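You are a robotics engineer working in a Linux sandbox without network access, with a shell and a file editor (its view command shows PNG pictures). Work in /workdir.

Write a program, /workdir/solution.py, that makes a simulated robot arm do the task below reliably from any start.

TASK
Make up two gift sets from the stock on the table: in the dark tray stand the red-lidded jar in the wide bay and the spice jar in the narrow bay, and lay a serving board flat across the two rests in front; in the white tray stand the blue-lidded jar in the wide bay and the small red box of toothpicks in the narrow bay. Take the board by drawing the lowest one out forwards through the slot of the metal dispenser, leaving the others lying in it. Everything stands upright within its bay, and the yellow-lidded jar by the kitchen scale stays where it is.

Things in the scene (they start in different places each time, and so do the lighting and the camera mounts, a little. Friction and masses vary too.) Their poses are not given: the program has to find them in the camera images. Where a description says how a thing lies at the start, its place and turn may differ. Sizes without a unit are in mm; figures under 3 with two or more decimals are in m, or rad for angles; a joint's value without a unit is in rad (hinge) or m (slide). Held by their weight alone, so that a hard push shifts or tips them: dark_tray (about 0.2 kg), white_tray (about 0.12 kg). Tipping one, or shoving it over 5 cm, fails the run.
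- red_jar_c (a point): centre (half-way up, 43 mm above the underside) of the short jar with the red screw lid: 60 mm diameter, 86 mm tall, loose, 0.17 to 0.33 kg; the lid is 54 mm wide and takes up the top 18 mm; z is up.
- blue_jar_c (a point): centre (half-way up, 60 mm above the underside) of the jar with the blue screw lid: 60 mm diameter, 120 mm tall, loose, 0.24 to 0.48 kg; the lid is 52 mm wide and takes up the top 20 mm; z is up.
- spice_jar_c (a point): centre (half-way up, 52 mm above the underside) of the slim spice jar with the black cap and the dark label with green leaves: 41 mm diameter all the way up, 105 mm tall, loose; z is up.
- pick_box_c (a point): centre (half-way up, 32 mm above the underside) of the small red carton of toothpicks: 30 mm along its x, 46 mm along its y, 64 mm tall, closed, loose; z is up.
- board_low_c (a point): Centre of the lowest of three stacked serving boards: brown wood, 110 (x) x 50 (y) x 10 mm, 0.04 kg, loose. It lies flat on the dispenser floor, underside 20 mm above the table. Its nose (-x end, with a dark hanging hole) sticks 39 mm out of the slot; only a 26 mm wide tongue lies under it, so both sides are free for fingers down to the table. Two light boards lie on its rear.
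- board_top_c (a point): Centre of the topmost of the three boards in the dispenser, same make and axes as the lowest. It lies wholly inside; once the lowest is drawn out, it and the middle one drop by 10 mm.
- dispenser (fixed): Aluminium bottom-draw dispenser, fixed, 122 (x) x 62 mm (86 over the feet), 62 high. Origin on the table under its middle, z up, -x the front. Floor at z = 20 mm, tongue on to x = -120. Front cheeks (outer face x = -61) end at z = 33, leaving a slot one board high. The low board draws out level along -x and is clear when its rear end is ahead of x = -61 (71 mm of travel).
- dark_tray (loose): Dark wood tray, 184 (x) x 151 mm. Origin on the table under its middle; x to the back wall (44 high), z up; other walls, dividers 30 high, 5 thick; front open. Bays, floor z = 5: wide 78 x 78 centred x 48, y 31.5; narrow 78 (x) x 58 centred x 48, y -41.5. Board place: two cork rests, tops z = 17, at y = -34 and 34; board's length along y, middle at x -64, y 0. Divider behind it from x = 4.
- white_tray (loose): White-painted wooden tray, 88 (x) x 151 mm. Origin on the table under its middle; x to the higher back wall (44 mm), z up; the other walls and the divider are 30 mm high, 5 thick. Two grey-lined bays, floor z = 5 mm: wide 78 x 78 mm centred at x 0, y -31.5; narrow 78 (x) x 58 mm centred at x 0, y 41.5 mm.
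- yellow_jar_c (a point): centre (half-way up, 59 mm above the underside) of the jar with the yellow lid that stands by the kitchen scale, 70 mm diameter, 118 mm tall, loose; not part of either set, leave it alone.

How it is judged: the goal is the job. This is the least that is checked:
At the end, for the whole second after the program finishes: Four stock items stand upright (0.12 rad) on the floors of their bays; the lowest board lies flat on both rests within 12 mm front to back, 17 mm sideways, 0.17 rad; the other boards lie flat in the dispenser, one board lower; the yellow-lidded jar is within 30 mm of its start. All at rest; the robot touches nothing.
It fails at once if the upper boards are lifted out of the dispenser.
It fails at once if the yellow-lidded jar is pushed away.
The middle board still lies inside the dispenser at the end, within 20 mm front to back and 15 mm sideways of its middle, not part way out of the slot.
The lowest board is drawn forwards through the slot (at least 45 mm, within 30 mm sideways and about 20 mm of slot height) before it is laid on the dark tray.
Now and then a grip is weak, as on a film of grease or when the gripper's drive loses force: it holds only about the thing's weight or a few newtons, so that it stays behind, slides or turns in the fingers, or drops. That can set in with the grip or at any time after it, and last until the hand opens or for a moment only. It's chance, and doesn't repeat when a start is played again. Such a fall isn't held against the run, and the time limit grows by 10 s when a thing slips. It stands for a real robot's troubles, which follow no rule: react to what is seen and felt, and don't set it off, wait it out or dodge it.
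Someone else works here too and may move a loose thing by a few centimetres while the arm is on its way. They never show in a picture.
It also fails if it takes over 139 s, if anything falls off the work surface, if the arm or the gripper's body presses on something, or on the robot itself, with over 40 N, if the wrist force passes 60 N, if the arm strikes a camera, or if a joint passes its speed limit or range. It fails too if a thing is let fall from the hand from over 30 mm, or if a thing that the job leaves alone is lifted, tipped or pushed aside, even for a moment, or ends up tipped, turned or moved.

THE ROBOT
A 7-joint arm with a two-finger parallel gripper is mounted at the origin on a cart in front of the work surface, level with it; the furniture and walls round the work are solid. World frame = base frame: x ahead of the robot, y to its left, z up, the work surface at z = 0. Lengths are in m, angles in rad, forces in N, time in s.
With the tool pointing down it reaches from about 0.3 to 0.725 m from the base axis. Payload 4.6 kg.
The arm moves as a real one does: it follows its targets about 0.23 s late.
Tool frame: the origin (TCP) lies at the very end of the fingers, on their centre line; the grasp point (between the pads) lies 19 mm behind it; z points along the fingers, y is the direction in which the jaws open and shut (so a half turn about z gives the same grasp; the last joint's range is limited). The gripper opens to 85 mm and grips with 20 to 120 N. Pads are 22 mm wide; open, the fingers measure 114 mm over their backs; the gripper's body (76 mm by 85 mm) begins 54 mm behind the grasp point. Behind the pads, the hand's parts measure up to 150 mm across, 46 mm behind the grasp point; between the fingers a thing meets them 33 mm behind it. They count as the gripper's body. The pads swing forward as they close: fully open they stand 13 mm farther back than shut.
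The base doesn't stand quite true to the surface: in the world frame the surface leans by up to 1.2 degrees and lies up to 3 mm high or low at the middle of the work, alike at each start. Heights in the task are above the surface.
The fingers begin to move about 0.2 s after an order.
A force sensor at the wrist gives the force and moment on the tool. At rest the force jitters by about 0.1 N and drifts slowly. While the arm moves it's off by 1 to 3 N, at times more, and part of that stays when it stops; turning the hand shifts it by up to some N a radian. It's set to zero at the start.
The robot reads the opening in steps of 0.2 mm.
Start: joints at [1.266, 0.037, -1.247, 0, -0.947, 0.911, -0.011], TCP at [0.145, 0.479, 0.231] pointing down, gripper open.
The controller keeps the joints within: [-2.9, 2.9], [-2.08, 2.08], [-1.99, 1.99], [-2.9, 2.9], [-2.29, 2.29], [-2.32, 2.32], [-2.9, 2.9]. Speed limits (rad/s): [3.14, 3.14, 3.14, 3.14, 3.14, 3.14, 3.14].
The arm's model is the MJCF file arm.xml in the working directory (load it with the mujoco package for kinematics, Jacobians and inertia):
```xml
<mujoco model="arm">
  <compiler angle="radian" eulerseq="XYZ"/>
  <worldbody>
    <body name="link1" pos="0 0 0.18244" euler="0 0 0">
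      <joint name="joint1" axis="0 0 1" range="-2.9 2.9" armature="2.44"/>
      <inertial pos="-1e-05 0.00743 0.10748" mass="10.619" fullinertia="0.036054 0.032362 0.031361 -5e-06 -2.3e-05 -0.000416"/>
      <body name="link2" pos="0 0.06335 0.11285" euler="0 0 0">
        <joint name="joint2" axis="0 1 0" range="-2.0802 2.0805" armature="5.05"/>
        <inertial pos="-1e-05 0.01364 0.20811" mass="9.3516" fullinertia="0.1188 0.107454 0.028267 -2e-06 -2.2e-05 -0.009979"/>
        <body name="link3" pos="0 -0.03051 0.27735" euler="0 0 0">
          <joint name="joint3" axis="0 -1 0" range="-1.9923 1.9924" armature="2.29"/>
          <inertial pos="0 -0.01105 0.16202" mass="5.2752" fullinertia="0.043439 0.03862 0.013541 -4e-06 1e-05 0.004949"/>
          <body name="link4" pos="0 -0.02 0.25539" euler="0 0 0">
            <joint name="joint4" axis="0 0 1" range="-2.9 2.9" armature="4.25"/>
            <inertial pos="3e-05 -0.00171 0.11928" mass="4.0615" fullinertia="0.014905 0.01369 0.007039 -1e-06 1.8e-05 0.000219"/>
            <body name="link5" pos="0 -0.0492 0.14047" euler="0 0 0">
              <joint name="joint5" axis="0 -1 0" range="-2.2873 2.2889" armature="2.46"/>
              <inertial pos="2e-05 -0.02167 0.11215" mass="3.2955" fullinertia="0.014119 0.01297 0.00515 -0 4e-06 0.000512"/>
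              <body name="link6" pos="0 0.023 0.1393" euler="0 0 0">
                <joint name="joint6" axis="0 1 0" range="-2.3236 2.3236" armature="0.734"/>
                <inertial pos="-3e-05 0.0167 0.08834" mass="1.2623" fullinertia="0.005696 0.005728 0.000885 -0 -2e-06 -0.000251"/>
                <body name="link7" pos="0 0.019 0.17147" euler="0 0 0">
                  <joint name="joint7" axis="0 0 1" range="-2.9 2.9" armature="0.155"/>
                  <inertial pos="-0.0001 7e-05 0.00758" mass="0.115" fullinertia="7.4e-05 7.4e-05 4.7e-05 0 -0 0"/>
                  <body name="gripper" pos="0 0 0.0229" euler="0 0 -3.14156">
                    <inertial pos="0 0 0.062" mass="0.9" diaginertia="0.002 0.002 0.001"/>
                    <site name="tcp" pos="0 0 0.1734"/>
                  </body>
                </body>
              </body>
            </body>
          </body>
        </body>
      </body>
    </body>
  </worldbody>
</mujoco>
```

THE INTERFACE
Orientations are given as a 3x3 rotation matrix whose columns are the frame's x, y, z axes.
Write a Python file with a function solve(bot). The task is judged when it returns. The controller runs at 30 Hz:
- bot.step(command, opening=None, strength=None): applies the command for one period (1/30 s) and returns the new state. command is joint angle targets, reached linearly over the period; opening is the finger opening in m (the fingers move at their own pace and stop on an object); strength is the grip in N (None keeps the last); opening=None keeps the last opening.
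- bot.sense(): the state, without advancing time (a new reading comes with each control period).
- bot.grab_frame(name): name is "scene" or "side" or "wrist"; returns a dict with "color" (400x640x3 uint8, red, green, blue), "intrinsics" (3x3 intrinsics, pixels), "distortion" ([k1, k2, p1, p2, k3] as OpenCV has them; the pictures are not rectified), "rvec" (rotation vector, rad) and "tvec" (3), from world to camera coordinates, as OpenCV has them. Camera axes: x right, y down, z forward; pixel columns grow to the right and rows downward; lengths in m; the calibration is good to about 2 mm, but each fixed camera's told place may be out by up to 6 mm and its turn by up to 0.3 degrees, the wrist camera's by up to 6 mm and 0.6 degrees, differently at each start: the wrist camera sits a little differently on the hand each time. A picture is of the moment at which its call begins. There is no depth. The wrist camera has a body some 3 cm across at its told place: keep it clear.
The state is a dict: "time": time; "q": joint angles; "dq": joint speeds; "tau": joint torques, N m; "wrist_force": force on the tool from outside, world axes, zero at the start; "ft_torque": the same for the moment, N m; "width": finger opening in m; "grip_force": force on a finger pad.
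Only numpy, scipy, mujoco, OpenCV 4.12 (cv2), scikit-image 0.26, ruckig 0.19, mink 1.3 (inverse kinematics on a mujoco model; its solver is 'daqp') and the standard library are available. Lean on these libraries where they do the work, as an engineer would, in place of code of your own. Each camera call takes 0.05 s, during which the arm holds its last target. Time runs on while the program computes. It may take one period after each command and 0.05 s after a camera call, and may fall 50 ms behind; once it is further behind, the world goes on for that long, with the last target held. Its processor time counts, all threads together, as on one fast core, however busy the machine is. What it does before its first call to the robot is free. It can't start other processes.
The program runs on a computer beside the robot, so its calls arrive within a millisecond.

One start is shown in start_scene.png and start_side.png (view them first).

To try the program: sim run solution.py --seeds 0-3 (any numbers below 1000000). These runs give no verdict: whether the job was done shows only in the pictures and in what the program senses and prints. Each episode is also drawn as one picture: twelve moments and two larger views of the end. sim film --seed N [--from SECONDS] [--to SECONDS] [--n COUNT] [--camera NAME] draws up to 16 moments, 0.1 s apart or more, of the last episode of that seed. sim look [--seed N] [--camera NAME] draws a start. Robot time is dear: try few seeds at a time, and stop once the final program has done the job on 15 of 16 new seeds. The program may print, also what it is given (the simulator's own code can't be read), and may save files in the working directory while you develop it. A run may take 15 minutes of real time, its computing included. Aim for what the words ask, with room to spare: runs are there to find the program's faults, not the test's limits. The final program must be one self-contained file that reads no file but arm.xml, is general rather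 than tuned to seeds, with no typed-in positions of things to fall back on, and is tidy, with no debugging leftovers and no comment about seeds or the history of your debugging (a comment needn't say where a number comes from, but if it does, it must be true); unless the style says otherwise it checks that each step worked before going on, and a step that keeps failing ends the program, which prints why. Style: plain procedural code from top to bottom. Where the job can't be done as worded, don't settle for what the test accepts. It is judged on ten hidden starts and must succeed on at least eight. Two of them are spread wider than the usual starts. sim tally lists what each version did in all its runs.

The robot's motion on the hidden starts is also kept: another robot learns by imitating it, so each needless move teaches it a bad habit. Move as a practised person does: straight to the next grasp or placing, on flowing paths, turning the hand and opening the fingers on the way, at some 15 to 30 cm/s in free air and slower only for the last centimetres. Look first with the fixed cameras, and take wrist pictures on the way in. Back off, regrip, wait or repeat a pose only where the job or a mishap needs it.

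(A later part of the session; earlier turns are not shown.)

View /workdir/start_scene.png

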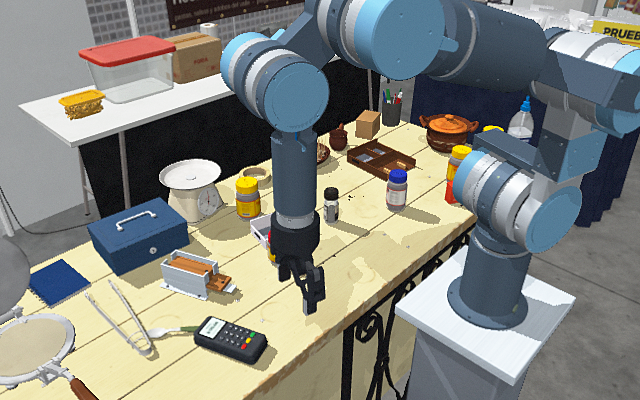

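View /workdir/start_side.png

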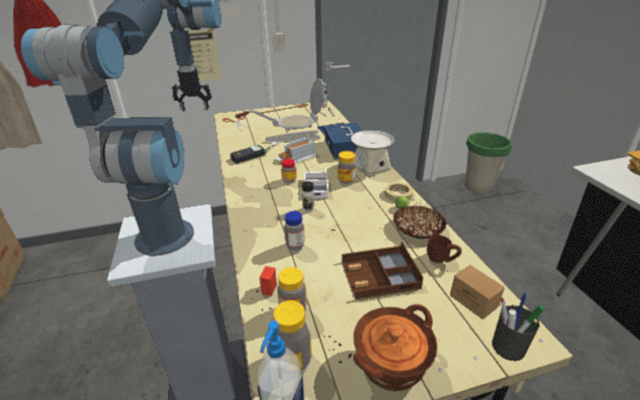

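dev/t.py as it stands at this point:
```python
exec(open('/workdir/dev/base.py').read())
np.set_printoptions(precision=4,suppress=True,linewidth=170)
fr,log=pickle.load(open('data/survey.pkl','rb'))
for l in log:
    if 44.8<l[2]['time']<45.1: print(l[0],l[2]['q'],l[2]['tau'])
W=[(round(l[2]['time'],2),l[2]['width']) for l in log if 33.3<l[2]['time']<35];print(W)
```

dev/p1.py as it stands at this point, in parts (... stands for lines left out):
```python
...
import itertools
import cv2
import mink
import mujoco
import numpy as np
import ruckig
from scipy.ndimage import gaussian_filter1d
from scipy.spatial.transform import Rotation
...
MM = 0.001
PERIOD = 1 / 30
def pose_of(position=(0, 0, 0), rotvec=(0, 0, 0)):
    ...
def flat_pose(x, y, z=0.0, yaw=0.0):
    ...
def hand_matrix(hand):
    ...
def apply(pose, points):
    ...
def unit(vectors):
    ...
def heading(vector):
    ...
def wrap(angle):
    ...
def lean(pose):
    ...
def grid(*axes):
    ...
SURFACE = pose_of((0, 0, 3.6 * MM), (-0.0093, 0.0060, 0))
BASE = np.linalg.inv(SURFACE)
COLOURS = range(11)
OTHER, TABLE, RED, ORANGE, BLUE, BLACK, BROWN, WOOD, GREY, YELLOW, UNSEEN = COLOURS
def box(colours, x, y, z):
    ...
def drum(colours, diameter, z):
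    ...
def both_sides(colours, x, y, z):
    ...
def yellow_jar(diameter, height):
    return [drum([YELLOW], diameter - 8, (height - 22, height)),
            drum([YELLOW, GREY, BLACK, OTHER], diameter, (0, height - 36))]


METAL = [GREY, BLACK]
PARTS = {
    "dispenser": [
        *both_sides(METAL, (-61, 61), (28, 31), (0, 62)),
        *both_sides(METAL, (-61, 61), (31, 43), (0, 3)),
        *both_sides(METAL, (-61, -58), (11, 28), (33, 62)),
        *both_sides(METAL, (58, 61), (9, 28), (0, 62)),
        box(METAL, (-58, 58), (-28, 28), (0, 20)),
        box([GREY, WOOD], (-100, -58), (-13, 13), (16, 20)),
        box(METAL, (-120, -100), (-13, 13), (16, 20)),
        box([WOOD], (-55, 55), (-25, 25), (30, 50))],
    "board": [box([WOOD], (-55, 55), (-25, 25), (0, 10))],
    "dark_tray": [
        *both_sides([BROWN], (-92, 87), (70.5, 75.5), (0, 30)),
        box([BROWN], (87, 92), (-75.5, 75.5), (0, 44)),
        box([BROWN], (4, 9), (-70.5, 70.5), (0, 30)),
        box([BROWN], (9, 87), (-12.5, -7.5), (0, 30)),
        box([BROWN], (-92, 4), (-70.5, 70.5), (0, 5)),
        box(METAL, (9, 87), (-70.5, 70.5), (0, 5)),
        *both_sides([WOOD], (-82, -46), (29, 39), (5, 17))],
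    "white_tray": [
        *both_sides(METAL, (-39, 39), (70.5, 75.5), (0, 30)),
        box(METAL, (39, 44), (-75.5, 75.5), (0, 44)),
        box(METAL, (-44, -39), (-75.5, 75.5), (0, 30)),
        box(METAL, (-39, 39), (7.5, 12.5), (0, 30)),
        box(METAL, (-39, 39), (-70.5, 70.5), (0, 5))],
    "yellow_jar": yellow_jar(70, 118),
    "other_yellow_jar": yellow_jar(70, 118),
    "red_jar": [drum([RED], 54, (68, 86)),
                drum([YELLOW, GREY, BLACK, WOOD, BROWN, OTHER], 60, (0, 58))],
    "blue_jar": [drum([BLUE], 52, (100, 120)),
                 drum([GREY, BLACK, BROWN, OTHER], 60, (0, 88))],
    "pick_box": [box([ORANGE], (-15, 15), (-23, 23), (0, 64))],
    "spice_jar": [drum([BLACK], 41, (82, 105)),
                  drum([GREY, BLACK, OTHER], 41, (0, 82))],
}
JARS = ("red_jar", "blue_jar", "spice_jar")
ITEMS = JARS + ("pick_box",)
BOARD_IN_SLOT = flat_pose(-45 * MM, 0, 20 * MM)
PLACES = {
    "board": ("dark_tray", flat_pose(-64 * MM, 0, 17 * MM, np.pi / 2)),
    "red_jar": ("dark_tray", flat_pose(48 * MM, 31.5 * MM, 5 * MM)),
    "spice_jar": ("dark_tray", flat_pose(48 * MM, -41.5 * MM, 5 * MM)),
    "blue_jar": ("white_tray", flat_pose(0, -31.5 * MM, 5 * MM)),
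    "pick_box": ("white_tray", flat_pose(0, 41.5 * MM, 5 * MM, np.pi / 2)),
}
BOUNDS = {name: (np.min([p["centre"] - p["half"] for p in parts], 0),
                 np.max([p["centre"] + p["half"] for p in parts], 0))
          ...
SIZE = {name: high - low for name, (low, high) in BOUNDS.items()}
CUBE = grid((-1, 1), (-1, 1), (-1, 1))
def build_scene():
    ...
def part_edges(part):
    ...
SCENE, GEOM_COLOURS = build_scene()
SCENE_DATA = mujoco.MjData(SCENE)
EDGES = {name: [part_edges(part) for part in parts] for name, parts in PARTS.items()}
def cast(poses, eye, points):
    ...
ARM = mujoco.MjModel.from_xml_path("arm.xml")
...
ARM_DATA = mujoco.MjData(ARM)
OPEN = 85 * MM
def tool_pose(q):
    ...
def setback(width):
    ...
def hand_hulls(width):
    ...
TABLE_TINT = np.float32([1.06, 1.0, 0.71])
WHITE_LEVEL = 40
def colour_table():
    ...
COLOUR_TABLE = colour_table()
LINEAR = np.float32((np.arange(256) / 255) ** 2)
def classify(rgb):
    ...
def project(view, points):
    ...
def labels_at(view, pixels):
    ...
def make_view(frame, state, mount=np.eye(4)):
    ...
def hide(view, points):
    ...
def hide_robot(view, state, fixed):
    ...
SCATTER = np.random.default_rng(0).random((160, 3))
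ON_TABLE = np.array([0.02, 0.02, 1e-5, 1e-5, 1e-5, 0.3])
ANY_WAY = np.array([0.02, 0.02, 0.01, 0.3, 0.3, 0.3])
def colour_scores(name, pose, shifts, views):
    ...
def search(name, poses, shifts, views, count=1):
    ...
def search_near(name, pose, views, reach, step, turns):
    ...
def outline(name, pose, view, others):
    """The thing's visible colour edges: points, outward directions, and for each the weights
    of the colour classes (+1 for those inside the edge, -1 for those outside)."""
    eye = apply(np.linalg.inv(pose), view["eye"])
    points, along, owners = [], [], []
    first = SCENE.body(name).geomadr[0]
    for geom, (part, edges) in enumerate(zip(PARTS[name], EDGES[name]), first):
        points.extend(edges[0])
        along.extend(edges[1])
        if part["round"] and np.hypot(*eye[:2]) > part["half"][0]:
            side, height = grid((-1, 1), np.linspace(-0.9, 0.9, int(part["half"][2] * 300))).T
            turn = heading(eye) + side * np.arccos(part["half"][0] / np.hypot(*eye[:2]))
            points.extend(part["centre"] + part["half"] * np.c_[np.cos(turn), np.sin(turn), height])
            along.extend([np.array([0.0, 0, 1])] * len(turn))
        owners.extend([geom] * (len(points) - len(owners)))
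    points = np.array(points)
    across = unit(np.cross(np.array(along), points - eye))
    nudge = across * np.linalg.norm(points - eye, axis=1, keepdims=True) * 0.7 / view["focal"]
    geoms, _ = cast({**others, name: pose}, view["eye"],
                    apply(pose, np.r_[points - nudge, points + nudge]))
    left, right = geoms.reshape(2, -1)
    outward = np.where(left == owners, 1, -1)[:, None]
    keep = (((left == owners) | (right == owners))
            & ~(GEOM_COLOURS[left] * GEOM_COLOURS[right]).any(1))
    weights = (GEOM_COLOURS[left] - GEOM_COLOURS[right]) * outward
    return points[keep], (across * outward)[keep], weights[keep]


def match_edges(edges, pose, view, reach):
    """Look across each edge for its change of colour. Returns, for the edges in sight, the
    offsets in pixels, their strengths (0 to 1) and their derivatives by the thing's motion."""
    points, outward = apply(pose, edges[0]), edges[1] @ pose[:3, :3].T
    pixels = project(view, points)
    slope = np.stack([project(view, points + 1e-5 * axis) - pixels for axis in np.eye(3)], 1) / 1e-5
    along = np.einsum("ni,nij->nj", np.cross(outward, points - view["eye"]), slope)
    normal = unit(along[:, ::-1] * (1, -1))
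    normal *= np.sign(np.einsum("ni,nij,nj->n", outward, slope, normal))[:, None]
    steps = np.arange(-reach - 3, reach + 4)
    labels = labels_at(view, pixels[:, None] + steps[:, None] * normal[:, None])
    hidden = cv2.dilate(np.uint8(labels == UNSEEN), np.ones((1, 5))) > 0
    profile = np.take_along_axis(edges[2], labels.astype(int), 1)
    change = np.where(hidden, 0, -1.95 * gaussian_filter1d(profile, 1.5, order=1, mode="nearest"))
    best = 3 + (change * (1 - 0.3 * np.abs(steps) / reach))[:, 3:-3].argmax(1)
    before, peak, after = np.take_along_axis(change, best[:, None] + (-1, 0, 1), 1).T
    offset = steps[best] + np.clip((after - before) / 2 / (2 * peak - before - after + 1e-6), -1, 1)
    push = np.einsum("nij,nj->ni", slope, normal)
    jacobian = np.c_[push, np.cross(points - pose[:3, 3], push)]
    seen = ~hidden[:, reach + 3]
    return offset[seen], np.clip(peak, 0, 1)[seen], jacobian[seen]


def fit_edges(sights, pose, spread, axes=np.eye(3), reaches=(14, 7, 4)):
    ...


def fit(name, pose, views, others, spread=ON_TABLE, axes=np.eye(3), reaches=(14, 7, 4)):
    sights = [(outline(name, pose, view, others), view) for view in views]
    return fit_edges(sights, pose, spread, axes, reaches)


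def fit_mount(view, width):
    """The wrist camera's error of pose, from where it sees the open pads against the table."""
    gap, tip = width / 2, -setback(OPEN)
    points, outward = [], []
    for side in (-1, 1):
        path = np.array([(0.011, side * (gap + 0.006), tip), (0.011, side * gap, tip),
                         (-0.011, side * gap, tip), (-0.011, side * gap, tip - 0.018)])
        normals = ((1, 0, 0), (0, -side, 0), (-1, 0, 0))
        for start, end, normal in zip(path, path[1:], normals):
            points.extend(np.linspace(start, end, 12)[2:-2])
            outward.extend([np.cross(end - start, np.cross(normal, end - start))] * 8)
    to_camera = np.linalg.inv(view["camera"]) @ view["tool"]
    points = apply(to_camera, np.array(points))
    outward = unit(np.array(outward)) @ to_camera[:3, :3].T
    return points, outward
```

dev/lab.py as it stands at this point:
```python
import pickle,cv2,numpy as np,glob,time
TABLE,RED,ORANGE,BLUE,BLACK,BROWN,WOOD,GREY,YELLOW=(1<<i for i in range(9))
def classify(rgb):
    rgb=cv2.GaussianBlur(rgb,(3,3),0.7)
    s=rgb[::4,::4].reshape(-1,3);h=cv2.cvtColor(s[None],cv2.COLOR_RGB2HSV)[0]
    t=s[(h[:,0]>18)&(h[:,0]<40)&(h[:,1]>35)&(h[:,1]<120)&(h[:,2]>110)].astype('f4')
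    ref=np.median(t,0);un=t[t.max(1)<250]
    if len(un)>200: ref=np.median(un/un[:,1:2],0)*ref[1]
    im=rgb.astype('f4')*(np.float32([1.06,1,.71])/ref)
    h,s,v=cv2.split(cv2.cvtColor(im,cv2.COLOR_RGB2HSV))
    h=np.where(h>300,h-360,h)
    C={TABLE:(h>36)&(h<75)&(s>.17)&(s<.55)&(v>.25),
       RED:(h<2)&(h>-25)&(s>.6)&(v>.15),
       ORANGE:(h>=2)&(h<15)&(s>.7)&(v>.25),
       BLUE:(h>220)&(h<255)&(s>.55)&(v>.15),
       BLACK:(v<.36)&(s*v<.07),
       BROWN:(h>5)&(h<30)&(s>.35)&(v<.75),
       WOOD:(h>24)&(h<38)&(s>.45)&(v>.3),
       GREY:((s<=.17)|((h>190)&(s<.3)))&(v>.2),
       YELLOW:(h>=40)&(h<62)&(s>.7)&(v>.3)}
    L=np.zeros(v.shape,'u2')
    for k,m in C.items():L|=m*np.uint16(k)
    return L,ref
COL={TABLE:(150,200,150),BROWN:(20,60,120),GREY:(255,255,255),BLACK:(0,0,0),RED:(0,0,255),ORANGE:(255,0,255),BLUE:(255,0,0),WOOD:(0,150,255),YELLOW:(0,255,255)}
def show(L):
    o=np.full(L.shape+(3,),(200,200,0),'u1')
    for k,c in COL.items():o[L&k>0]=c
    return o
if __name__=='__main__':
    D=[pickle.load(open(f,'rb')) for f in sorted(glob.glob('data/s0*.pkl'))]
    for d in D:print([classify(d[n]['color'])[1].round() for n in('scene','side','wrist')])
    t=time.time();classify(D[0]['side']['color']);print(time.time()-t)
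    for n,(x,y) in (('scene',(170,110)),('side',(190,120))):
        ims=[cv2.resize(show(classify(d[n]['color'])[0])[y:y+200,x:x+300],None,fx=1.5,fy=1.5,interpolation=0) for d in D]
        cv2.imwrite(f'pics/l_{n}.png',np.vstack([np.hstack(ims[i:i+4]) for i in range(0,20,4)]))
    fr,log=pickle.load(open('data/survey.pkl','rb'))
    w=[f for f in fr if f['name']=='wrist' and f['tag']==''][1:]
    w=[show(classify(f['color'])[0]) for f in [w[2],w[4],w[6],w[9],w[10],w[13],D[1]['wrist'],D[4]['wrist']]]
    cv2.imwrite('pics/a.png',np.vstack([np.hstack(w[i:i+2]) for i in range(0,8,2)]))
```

```bash
cd /workdir; python - <<'E'
s=open('dev/p1.py').read()
s=s.replace('''points, outward directions, and for each the weights
    of the colour classes (+1 for those inside the edge, -1 for those outside)."""''','''points, directions, and for each the weights of the
    colour classes (+1 for those on the edge's right in the picture, -1 for those on its left)."""''')
s=s.replace('''    points = np.array(points)
    across = unit(np.cross(np.array(along), points - eye))''','''    points, along = np.array(points), np.array(along)
    across = unit(np.cross(along, points - eye))''')
s=s.replace('''    left, right = geoms.reshape(2, -1)
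    outward = np.where(left == owners, 1, -1)[:, None]
''','''    right, left = geoms.reshape(2, -1)
''')
s=s.replace('''    weights = (GEOM_COLOURS[left] - GEOM_COLOURS[right]) * outward
    return points[keep], (across * outward)[keep], weights[keep]''','''    return points[keep], along[keep], (GEOM_COLOURS[right] - GEOM_COLOURS[left])[keep]''')
s=s.replace("points, outward = apply(pose, edges[0]), edges","points, along = apply(pose, edges[0]), edges")
s=s.replace('''    along = np.einsum("ni,nij->nj", np.cross(outward, points - view["eye"]), slope)
    normal = unit(along[:, ::-1] * (1, -1))
    normal *= np.sign(np.einsum("ni,nij,nj->n", outward, slope, normal))[:, None]
''','''    normal = unit(np.einsum("ni,nij->nj", along, slope))[:, ::-1] * (1, -1)
''')
s=s[:s.index("def fit_mount")]+'''def fit_mount(view):
    """The wrist camera's error of pose, from where it sees the open pads against the table.
    The view must not have the hand hidden. Returns the correction and the share of edges found."""
    gap, tip = PAD_GAP, -setback(OPEN)
    points, along = [], []
    for side in (-1, 1):
        corners = np.array([(0.011, gap + 0.007, tip), (0.011, gap, tip), (-0.011, gap, tip),
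                            (-0.011, gap, tip - 0.016)]) * (1, side, 1)
        for start, end in zip(corners, corners[1:]):
            points.extend(np.linspace(start, end, 14)[2:-2])
            along.extend([unit(start - end) * side] * 10)
    to_camera = np.linalg.inv(view["camera"]) @ view["tool"]
    weights = np.isin(COLOURS, METAL) - GEOM_COLOURS[-1]
    edges = (apply(to_camera, np.array(points)), np.array(along) @ to_camera[:3, :3].T,
             np.tile(weights, (len(points), 1)))
    spread = np.array([0.003] * 3 + [0.004] * 3)
    pose, support, _ = fit_edges([(edges, view)], view["camera"], spread, reaches=(18, 9, 4, 3))
    return np.linalg.inv(pose) @ view["camera"], support


PAD_GAP = 0.0427


def workspace(step, reach=0.76):
    cells = grid(np.arange(0.24, reach, step), np.arange(-0.54, 0.54, step), (0.0,))
    radius = np.linalg.norm(cells, axis=1)
    return cells[(radius > 0.27) & (radius < reach)] - (0.5, 0, 0)


YAWS = {"dispenser": np.arange(-1.8, 1.9, 0.3), "dark_tray": np.arange(-1.5, 1.6, 0.3),
        "white_tray": np.arange(-1.2, 1.3, 0.3), "pick_box": np.arange(0, 3, 0.52)}


def find_standing(name, views, known):
    """The best match for a thing standing anywhere in reach, clear of the known things."""
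    poses = [flat_pose(0.5, 0, 0, yaw) for yaw in YAWS.get(name, [0.0])]
    step = 0.02 if SIZE[name].max() > 0.15 else 0.012
    cells = workspace(step, 0.85 if name == "yellow_jar" else 0.76)
    for other, pose in known.items():
        low, high = BOUNDS[other]
        local = apply(np.linalg.inv(pose), cells + (0.5, 0, 0))[:, :2]
        margin = SIZE[name][:2].min() / 2 - 0.01
        cells = cells[((local < low[:2] - margin) | (local > high[:2] + margin)).any(1)]
    turns = (-0.15, 0, 0.15) if name in YAWS else (0,)
    score, pose = max((search_near(name, pose, views, step, step / 3, turns)
                       for _, pose in search(name, poses, cells, views, 3)), key=lambda s: s[0])
    return score, pose
'''
open('dev/p1.py','w').write(s)
E
cat > dev/viz.py <<'E'
PAL=np.array([(200,200,0),(150,200,150),(0,0,255),(255,0,255),(255,0,0),(0,0,0),(20,60,120),(0,150,255),(255,255,255),(0,255,255),(90,60,90)],'u1')
def raw(f): return cv2.undistort(f['color'],f['intrinsics'],f['distortion'])[:,:,::-1].copy()
def draw(im,view,poses,s=1,off=(0,0)):
    for n,p in poses.items():
        e=outline(n,p,view,poses)
        for u in project(view,apply(p,e[0])):
            cv2.circle(im,tuple(int(c) for c in np.clip((u-off+.5)*s,-999,9999)),1,(0,255,0) if n!='spice_jar' else (255,0,255),-1)
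    return im
def tile(ims,k):
    ims=ims+[ims[0]*0]*(-len(ims)%k)
    return np.vstack([np.hstack(ims[i:i+k]) for i in range(0,len(ims),k)])
import pickle,glob,time
np.set_printoptions(precision=3,suppress=True,linewidth=190)
def xyy(p): return np.r_[p[:3,3]*1e3,np.degrees(heading(p[:,0]))].round(1)
E
cat > dev/t1.py <<'E'
exec(open('dev/p1.py').read());exec(open('dev/viz.py').read())
D=[pickle.load(open(f,'rb')) for f in sorted(glob.glob('data/s0*.pkl'))]
ims=[];lab=[]
for k,d in enumerate(D):
    t=time.process_time();V=[]
    for n in('scene','side'):
        v=make_view(d[n],d['state']);hide_robot(v,d['state'],True);V.append(v)
    t1=time.process_time();known={};o=[]
    for n in ['dispenser','dark_tray','white_tray','yellow_jar','other_yellow_jar','red_jar','blue_jar','pick_box','spice_jar']:
        sc,p=find_standing(n,V,known);known[n]=p;o.append(sc)
    print(k,np.array(o),round(t1-t,3),round(time.process_time()-t1,3),[xyy(known[n])[[0,1,3]].round().astype(int).tolist() for n in('dispenser','dark_tray','white_tray','yellow_jar','other_yellow_jar')])
    for n,v,(x,y) in zip(('scene','side'),V,((170,120),(220,130))):
        ims.append(draw(cv2.resize(raw(d[n])[y:y+200,x:x+320],None,fx=1.5,fy=1.5),v,known,1.5,(x,y)))
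        lab.append(cv2.resize(PAL[v['labels']][y:y+200,x:x+320],None,fx=1.5,fy=1.5))
cv2.imwrite('pics/a.png',tile(ims[:20],4));cv2.imwrite('pics/b.png',tile(ims[20:],4));cv2.imwrite('pics/c.png',tile(lab[8:28],4))
E
python dev/t1.py
```

View /workdir/pics/a.png

View /workdir/pics/c.png

```text
0 [1.275 0.866 1.837 1.111 0.96  0.764 0.51  1.71  0.018] 0.018 0.219 [[560, 300, 43], [633, 7, -9], [600, -293, 0], [324, -428, 0], [312, -504, 0]]
1 [0.78  1.737 0.994 1.178 1.073 0.563 0.349 1.766 0.958] 0.014 0.22 [[473, 407, 34], [567, -327, 9], [667, -33, -9], [332, -416, 0], [308, -528, 0]]
2 [1.46  0.971 1.704 1.178 0.945 1.107 0.361 1.861 0.363] 0.014 0.227 [[480, 360, 34], [640, 33, -17], [507, -307, -26], [332, -416, 0], [316, -496, 0]]
3 [1.438 2.333 0.942 1.036 0.944 0.542 0.818 1.053 0.635] 0.013 0.222 [[627, 233, 26], [613, -367, 0], [333, 500, -60], [336, -420, 0], [312, -516, 0]]
4 [1.53  1.252 1.265 0.976 0.95  0.933 0.427 1.038 0.084] 0.013 0.217 [[547, 333, 34], [640, 87, -17], [580, -367, -17], [308, -528, 0], [328, -408, 0]]
5 [1.243 1.642 0.973 1.01  0.957 0.485 0.627 1.077 0.655] 0.014 0.234 [[567, 413, 26], [553, -147, -9], [327, 513, -60], [304, -512, 0], [332, -404, 0]]
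6 [1.55  0.902 1.328 0.954 0.914 0.48  0.484 2.225 0.324] 0.013 0.214 [[587, 320, 26], [553, 140, -9], [540, -373, -9], [316, -496, 0], [336, -424, 0]]
7 [ 1.191  1.656  1.032  0.993  0.778  0.334  0.084  0.086 -0.051] 0.013 0.217 [[487, 380, 26], [580, -273, -9], [320, 507, -60], [328, -416, 0], [308, -512, 0]]
8 [ 1.259  0.787  1.316  0.758  0.66   0.041  0.072 -0.3   -0.067] 0.014 0.236 [[540, 473, 26], [520, -560, -94], [633, -247, 9], [316, -448, 0], [656, 228, 0]]
9 [0.439 2.192 0.901 1.098 1.069 1.056 0.345 2.134 0.042] 0.014 0.228 [[640, 100, -26], [593, -320, 9], [320, 507, -60], [324, -416, 0], [308, -516, 0]]
10 [1.162 1.031 0.795 1.027 0.957 0.443 0.584 1.697 0.048] 0.014 0.231 [[487, 373, 34], [600, 33, 9], [327, 500, -60], [312, -520, 0], [332, -416, 0]]
11 [1.519 0.989 1.92  1.077 0.984 1.003 1.027 0.818 0.553] 0.014 0.232 [[467, 433, 43], [640, 87, -9], [640, -313, -9], [336, -420, 0], [320, -480, 0]]
12 [1.337 1.226 0.946 0.915 0.877 0.419 0.064 0.811 0.268] 0.014 0.259 [[580, 293, 26], [553, -200, -9], [320, 500, -60], [328, -420, 0], [304, -512, 0]]
13 [1.009 0.876 0.896 1.123 1.013 0.208 0.3   1.209 0.029] 0.015 0.258 [[507, 287, 34], [553, -327, 9], [620, 100, -9], [332, -408, 0], [308, -520, 0]]
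14 [1.286 1.899 1.096 0.978 0.925 0.349 0.495 1.481 0.901] 0.017 0.264 [[480, 440, 26], [540, -260, -9], [320, 507, -60], [328, -420, 0], [304, -496, 0]]
15 [1.322 0.95  1.873 1.194 0.938 0.455 1.069 1.835 0.398] 0.016 0.251 [[513, 473, 34], [667, 73, -17], [607, -273, -9], [328, -428, 0], [312, -508, 0]]
16 [1.37  1.115 1.849 1.088 1.008 1.028 0.387 1.48  0.519] 0.015 0.261 [[580, 420, 26], [653, 67, 0], [573, -373, 9], [332, -404, 0], [308, -504, 0]]
17 [0.844 1.515 0.975 0.919 0.859 0.723 0.531 1.849 0.224] 0.016 0.273 [[507, 220, 43], [513, -300, -9], [660, 67, -9], [312, -504, 0], [328, -420, 0]]
18 [0.578 1.907 0.973 1.186 0.972 1.033 0.458 1.836 0.881] 0.016 0.3 [[500, 240, 43], [567, -313, 0], [660, -60, 0], [332, -412, 0], [312, -516, 0]]
19 [1.413 2.089 0.993 1.069 0.987 1.056 0.41  2.044 0.859] 0.02 0.288 [[473, 407, 34], [607, -333, -17], [613, 100, -9], [332, -416, 0], [316, -516, 0]]
```

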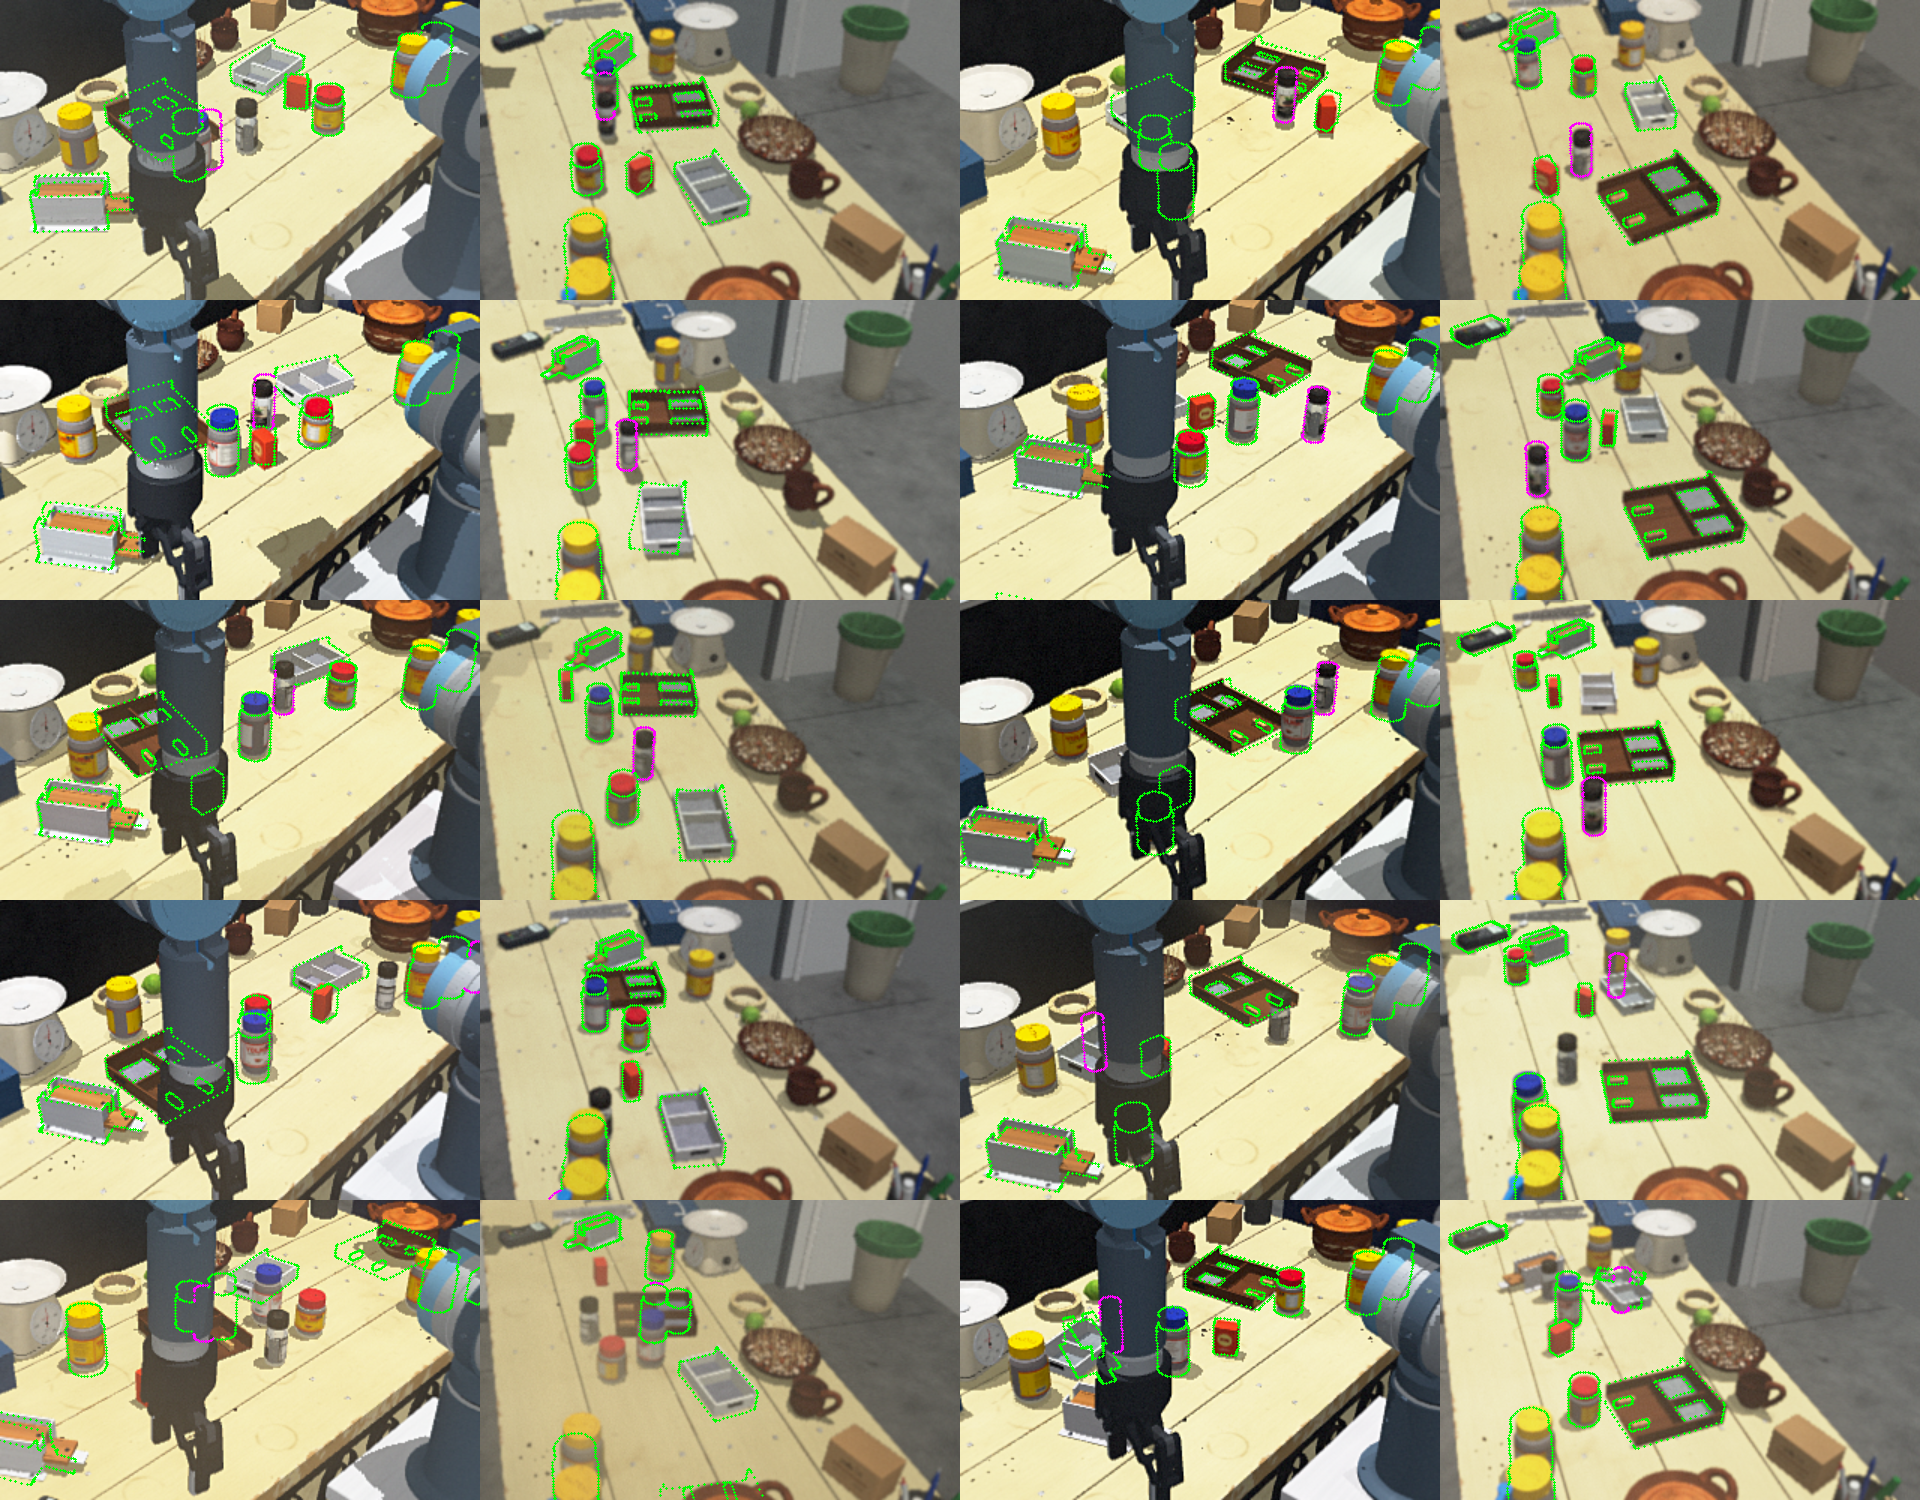

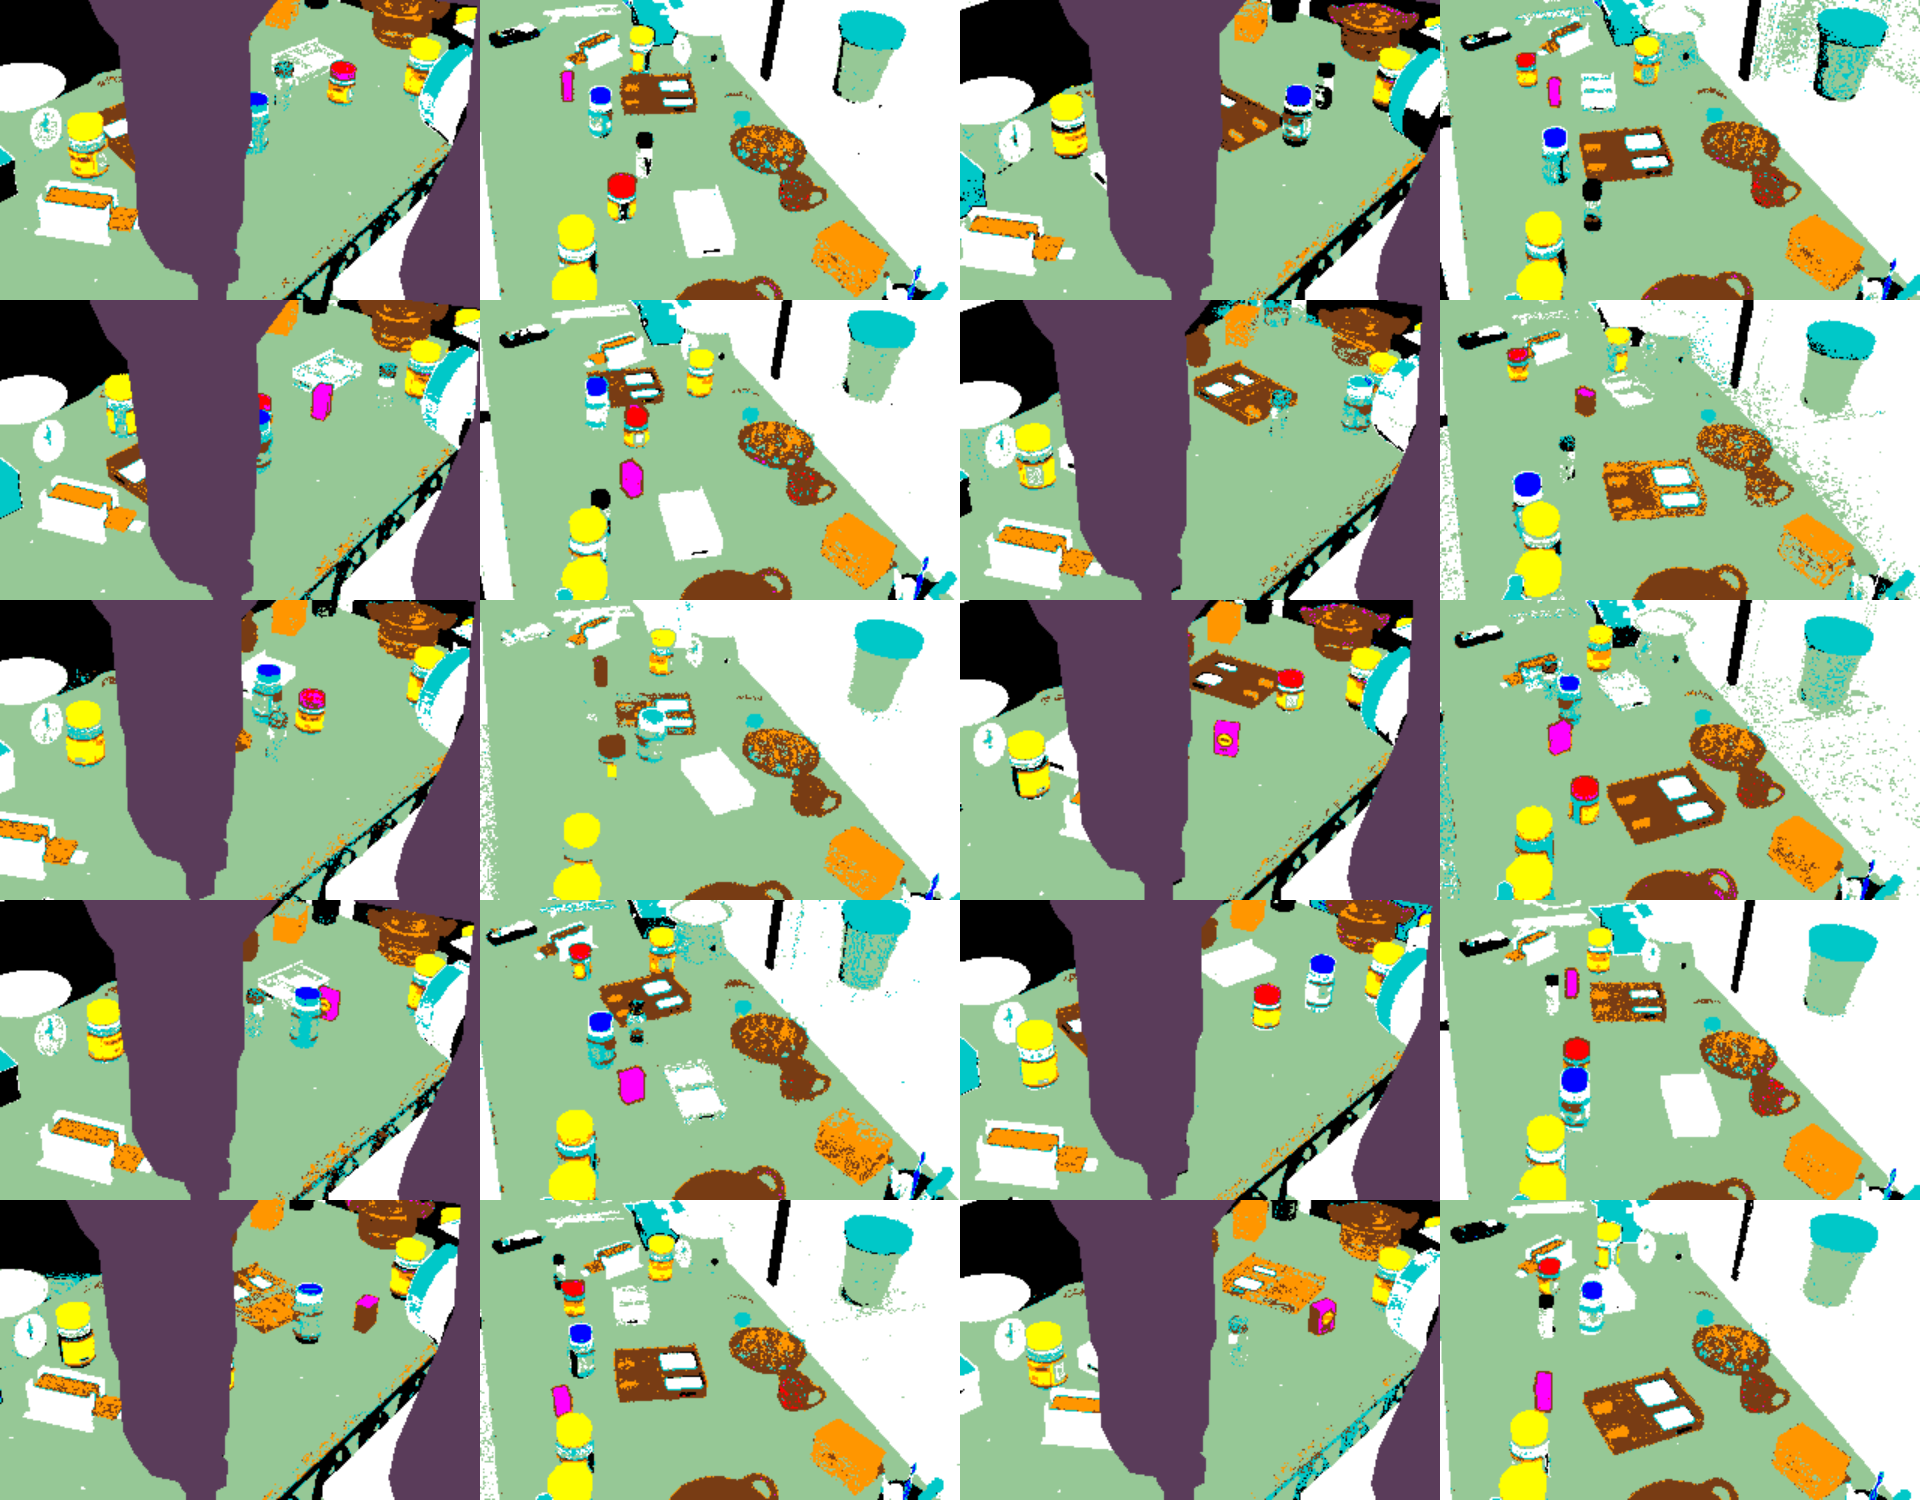

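```bash
cd /workdir; cat > dev/t.py <<'E'
import pickle,cv2,numpy as np,glob
np.set_printoptions(precision=3,suppress=True,linewidth=170)
D=[pickle.load(open(f,'rb')) for f in sorted(glob.glob('data/s0*.pkl'))]
mask=np.max([cv2.blur(d['wrist']['color'],(5,5)).max(2) for d in D],0)<90
mask[:270]=0;mask=cv2.erode(mask.astype('u1'),np.ones((5,5)))>0
for k in range(20):
    I=(D[k]['wrist']['color']/255.).astype('f4')**2.2;Is=cv2.blur(I,(5,5))
    B=cv2.GaussianBlur(I,(0,0),32)
    # per channel slope
    o=[]
    m=mask&(np.arange(640)>380)
    base=np.median(Is[mask&(np.arange(640)<300)],0)
    Bt=cv2.GaussianBlur(np.maximum(I-.25,0)*(I>.25)/np.maximum(I-.25,1e-6)*I*(I[...,:1]>.3),(0,0),32)
    for c in range(3):
        o.append(np.polyfit(cv2.GaussianBlur((I[...,0]>.35).astype('f4'),(0,0),32)[m],Is[m][:,c],1)[0])
    T=np.median(I[20:100,380:430].reshape(-1,3),0)
    print(k,np.array(o),T,np.array(o)/T)
for k,n in ((8,'side'),(7,'side'),(13,'scene')):
    im=D[k][n]['color'];cv2.imwrite(f'pics/z{k}.png',cv2.resize(im[120:320,200:480,::-1],None,fx=2.3,fy=2.3))
cv2.imwrite('pics/a.png',np.hstack([cv2.imread(f'pics/z{k}.png') for k in (8,7,13)]))
im=D[8]['side']['color'];print([im[y,x].tolist() for x,y in[(308,227),(293,198),(335,207),(300,177),(288,278),(288,320),(270,250),(600,300),(320,205)]])
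E
python dev/t.py
```

View /workdir/pics/a.png

```text
0 [0.002 0.005 0.009] [0.5   0.453 0.259] [0.005 0.011 0.034]
1 [0.111 0.086 0.036] [0.639 0.542 0.284] [0.174 0.159 0.127]
2 [0.    0.    0.001] [0.548 0.482 0.267] [0.    0.001 0.003]
3 [-0.007 -0.006 -0.005] [0.701 0.632 0.369] [-0.011 -0.01  -0.013]
4 [0.061 0.067 0.044] [0.694 0.694 0.415] [0.088 0.096 0.107]
5 [0.018 0.021 0.024] [0.354 0.298 0.148] [0.052 0.071 0.16 ]
6 [0.001 0.001 0.002] [0.58  0.554 0.316] [0.002 0.003 0.005]
7 [0.    0.001 0.   ] [0.659 0.586 0.339] [0.001 0.001 0.001]
8 [-0.002 -0.003 -0.002] [0.243 0.205 0.096] [-0.009 -0.013 -0.018]
9 [0.089 0.075 0.036] [0.652 0.586 0.334] [0.136 0.128 0.106]
10 [-0.002 -0.002 -0.002] [0.687 0.573 0.293] [-0.002 -0.003 -0.007]
11 [-0.009 -0.01  -0.011] [0.612 0.536 0.311] [-0.015 -0.018 -0.037]
12 [0.013 0.015 0.017] [0.737 0.68  0.415] [0.017 0.022 0.041]
13 [0.096 0.076 0.031] [0.235 0.201 0.101] [0.411 0.379 0.308]
14 [0.046 0.037 0.016] [0.694 0.632 0.384] [0.066 0.059 0.041]
15 [0.054 0.055 0.021] [0.349 0.302 0.16 ] [0.153 0.18  0.13 ]
16 [0.006 0.005 0.004] [0.694 0.599 0.307] [0.009 0.009 0.014]
17 [-0.005 -0.003 -0.001] [0.625 0.542 0.293] [-0.007 -0.006 -0.004]
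18 [0.097 0.083 0.036] [0.646 0.592 0.344] [0.15  0.14  0.104]
19 [-0.002 -0.002 -0.003] [0.73  0.652 0.384] [-0.003 -0.004 -0.007]
[[193, 101, 83], [102, 93, 75], [93, 89, 139], [159, 85, 66], [226, 185, 81], [219, 177, 79], [211, 194, 145], [19, 25, 19], [124, 99, 78]]
```

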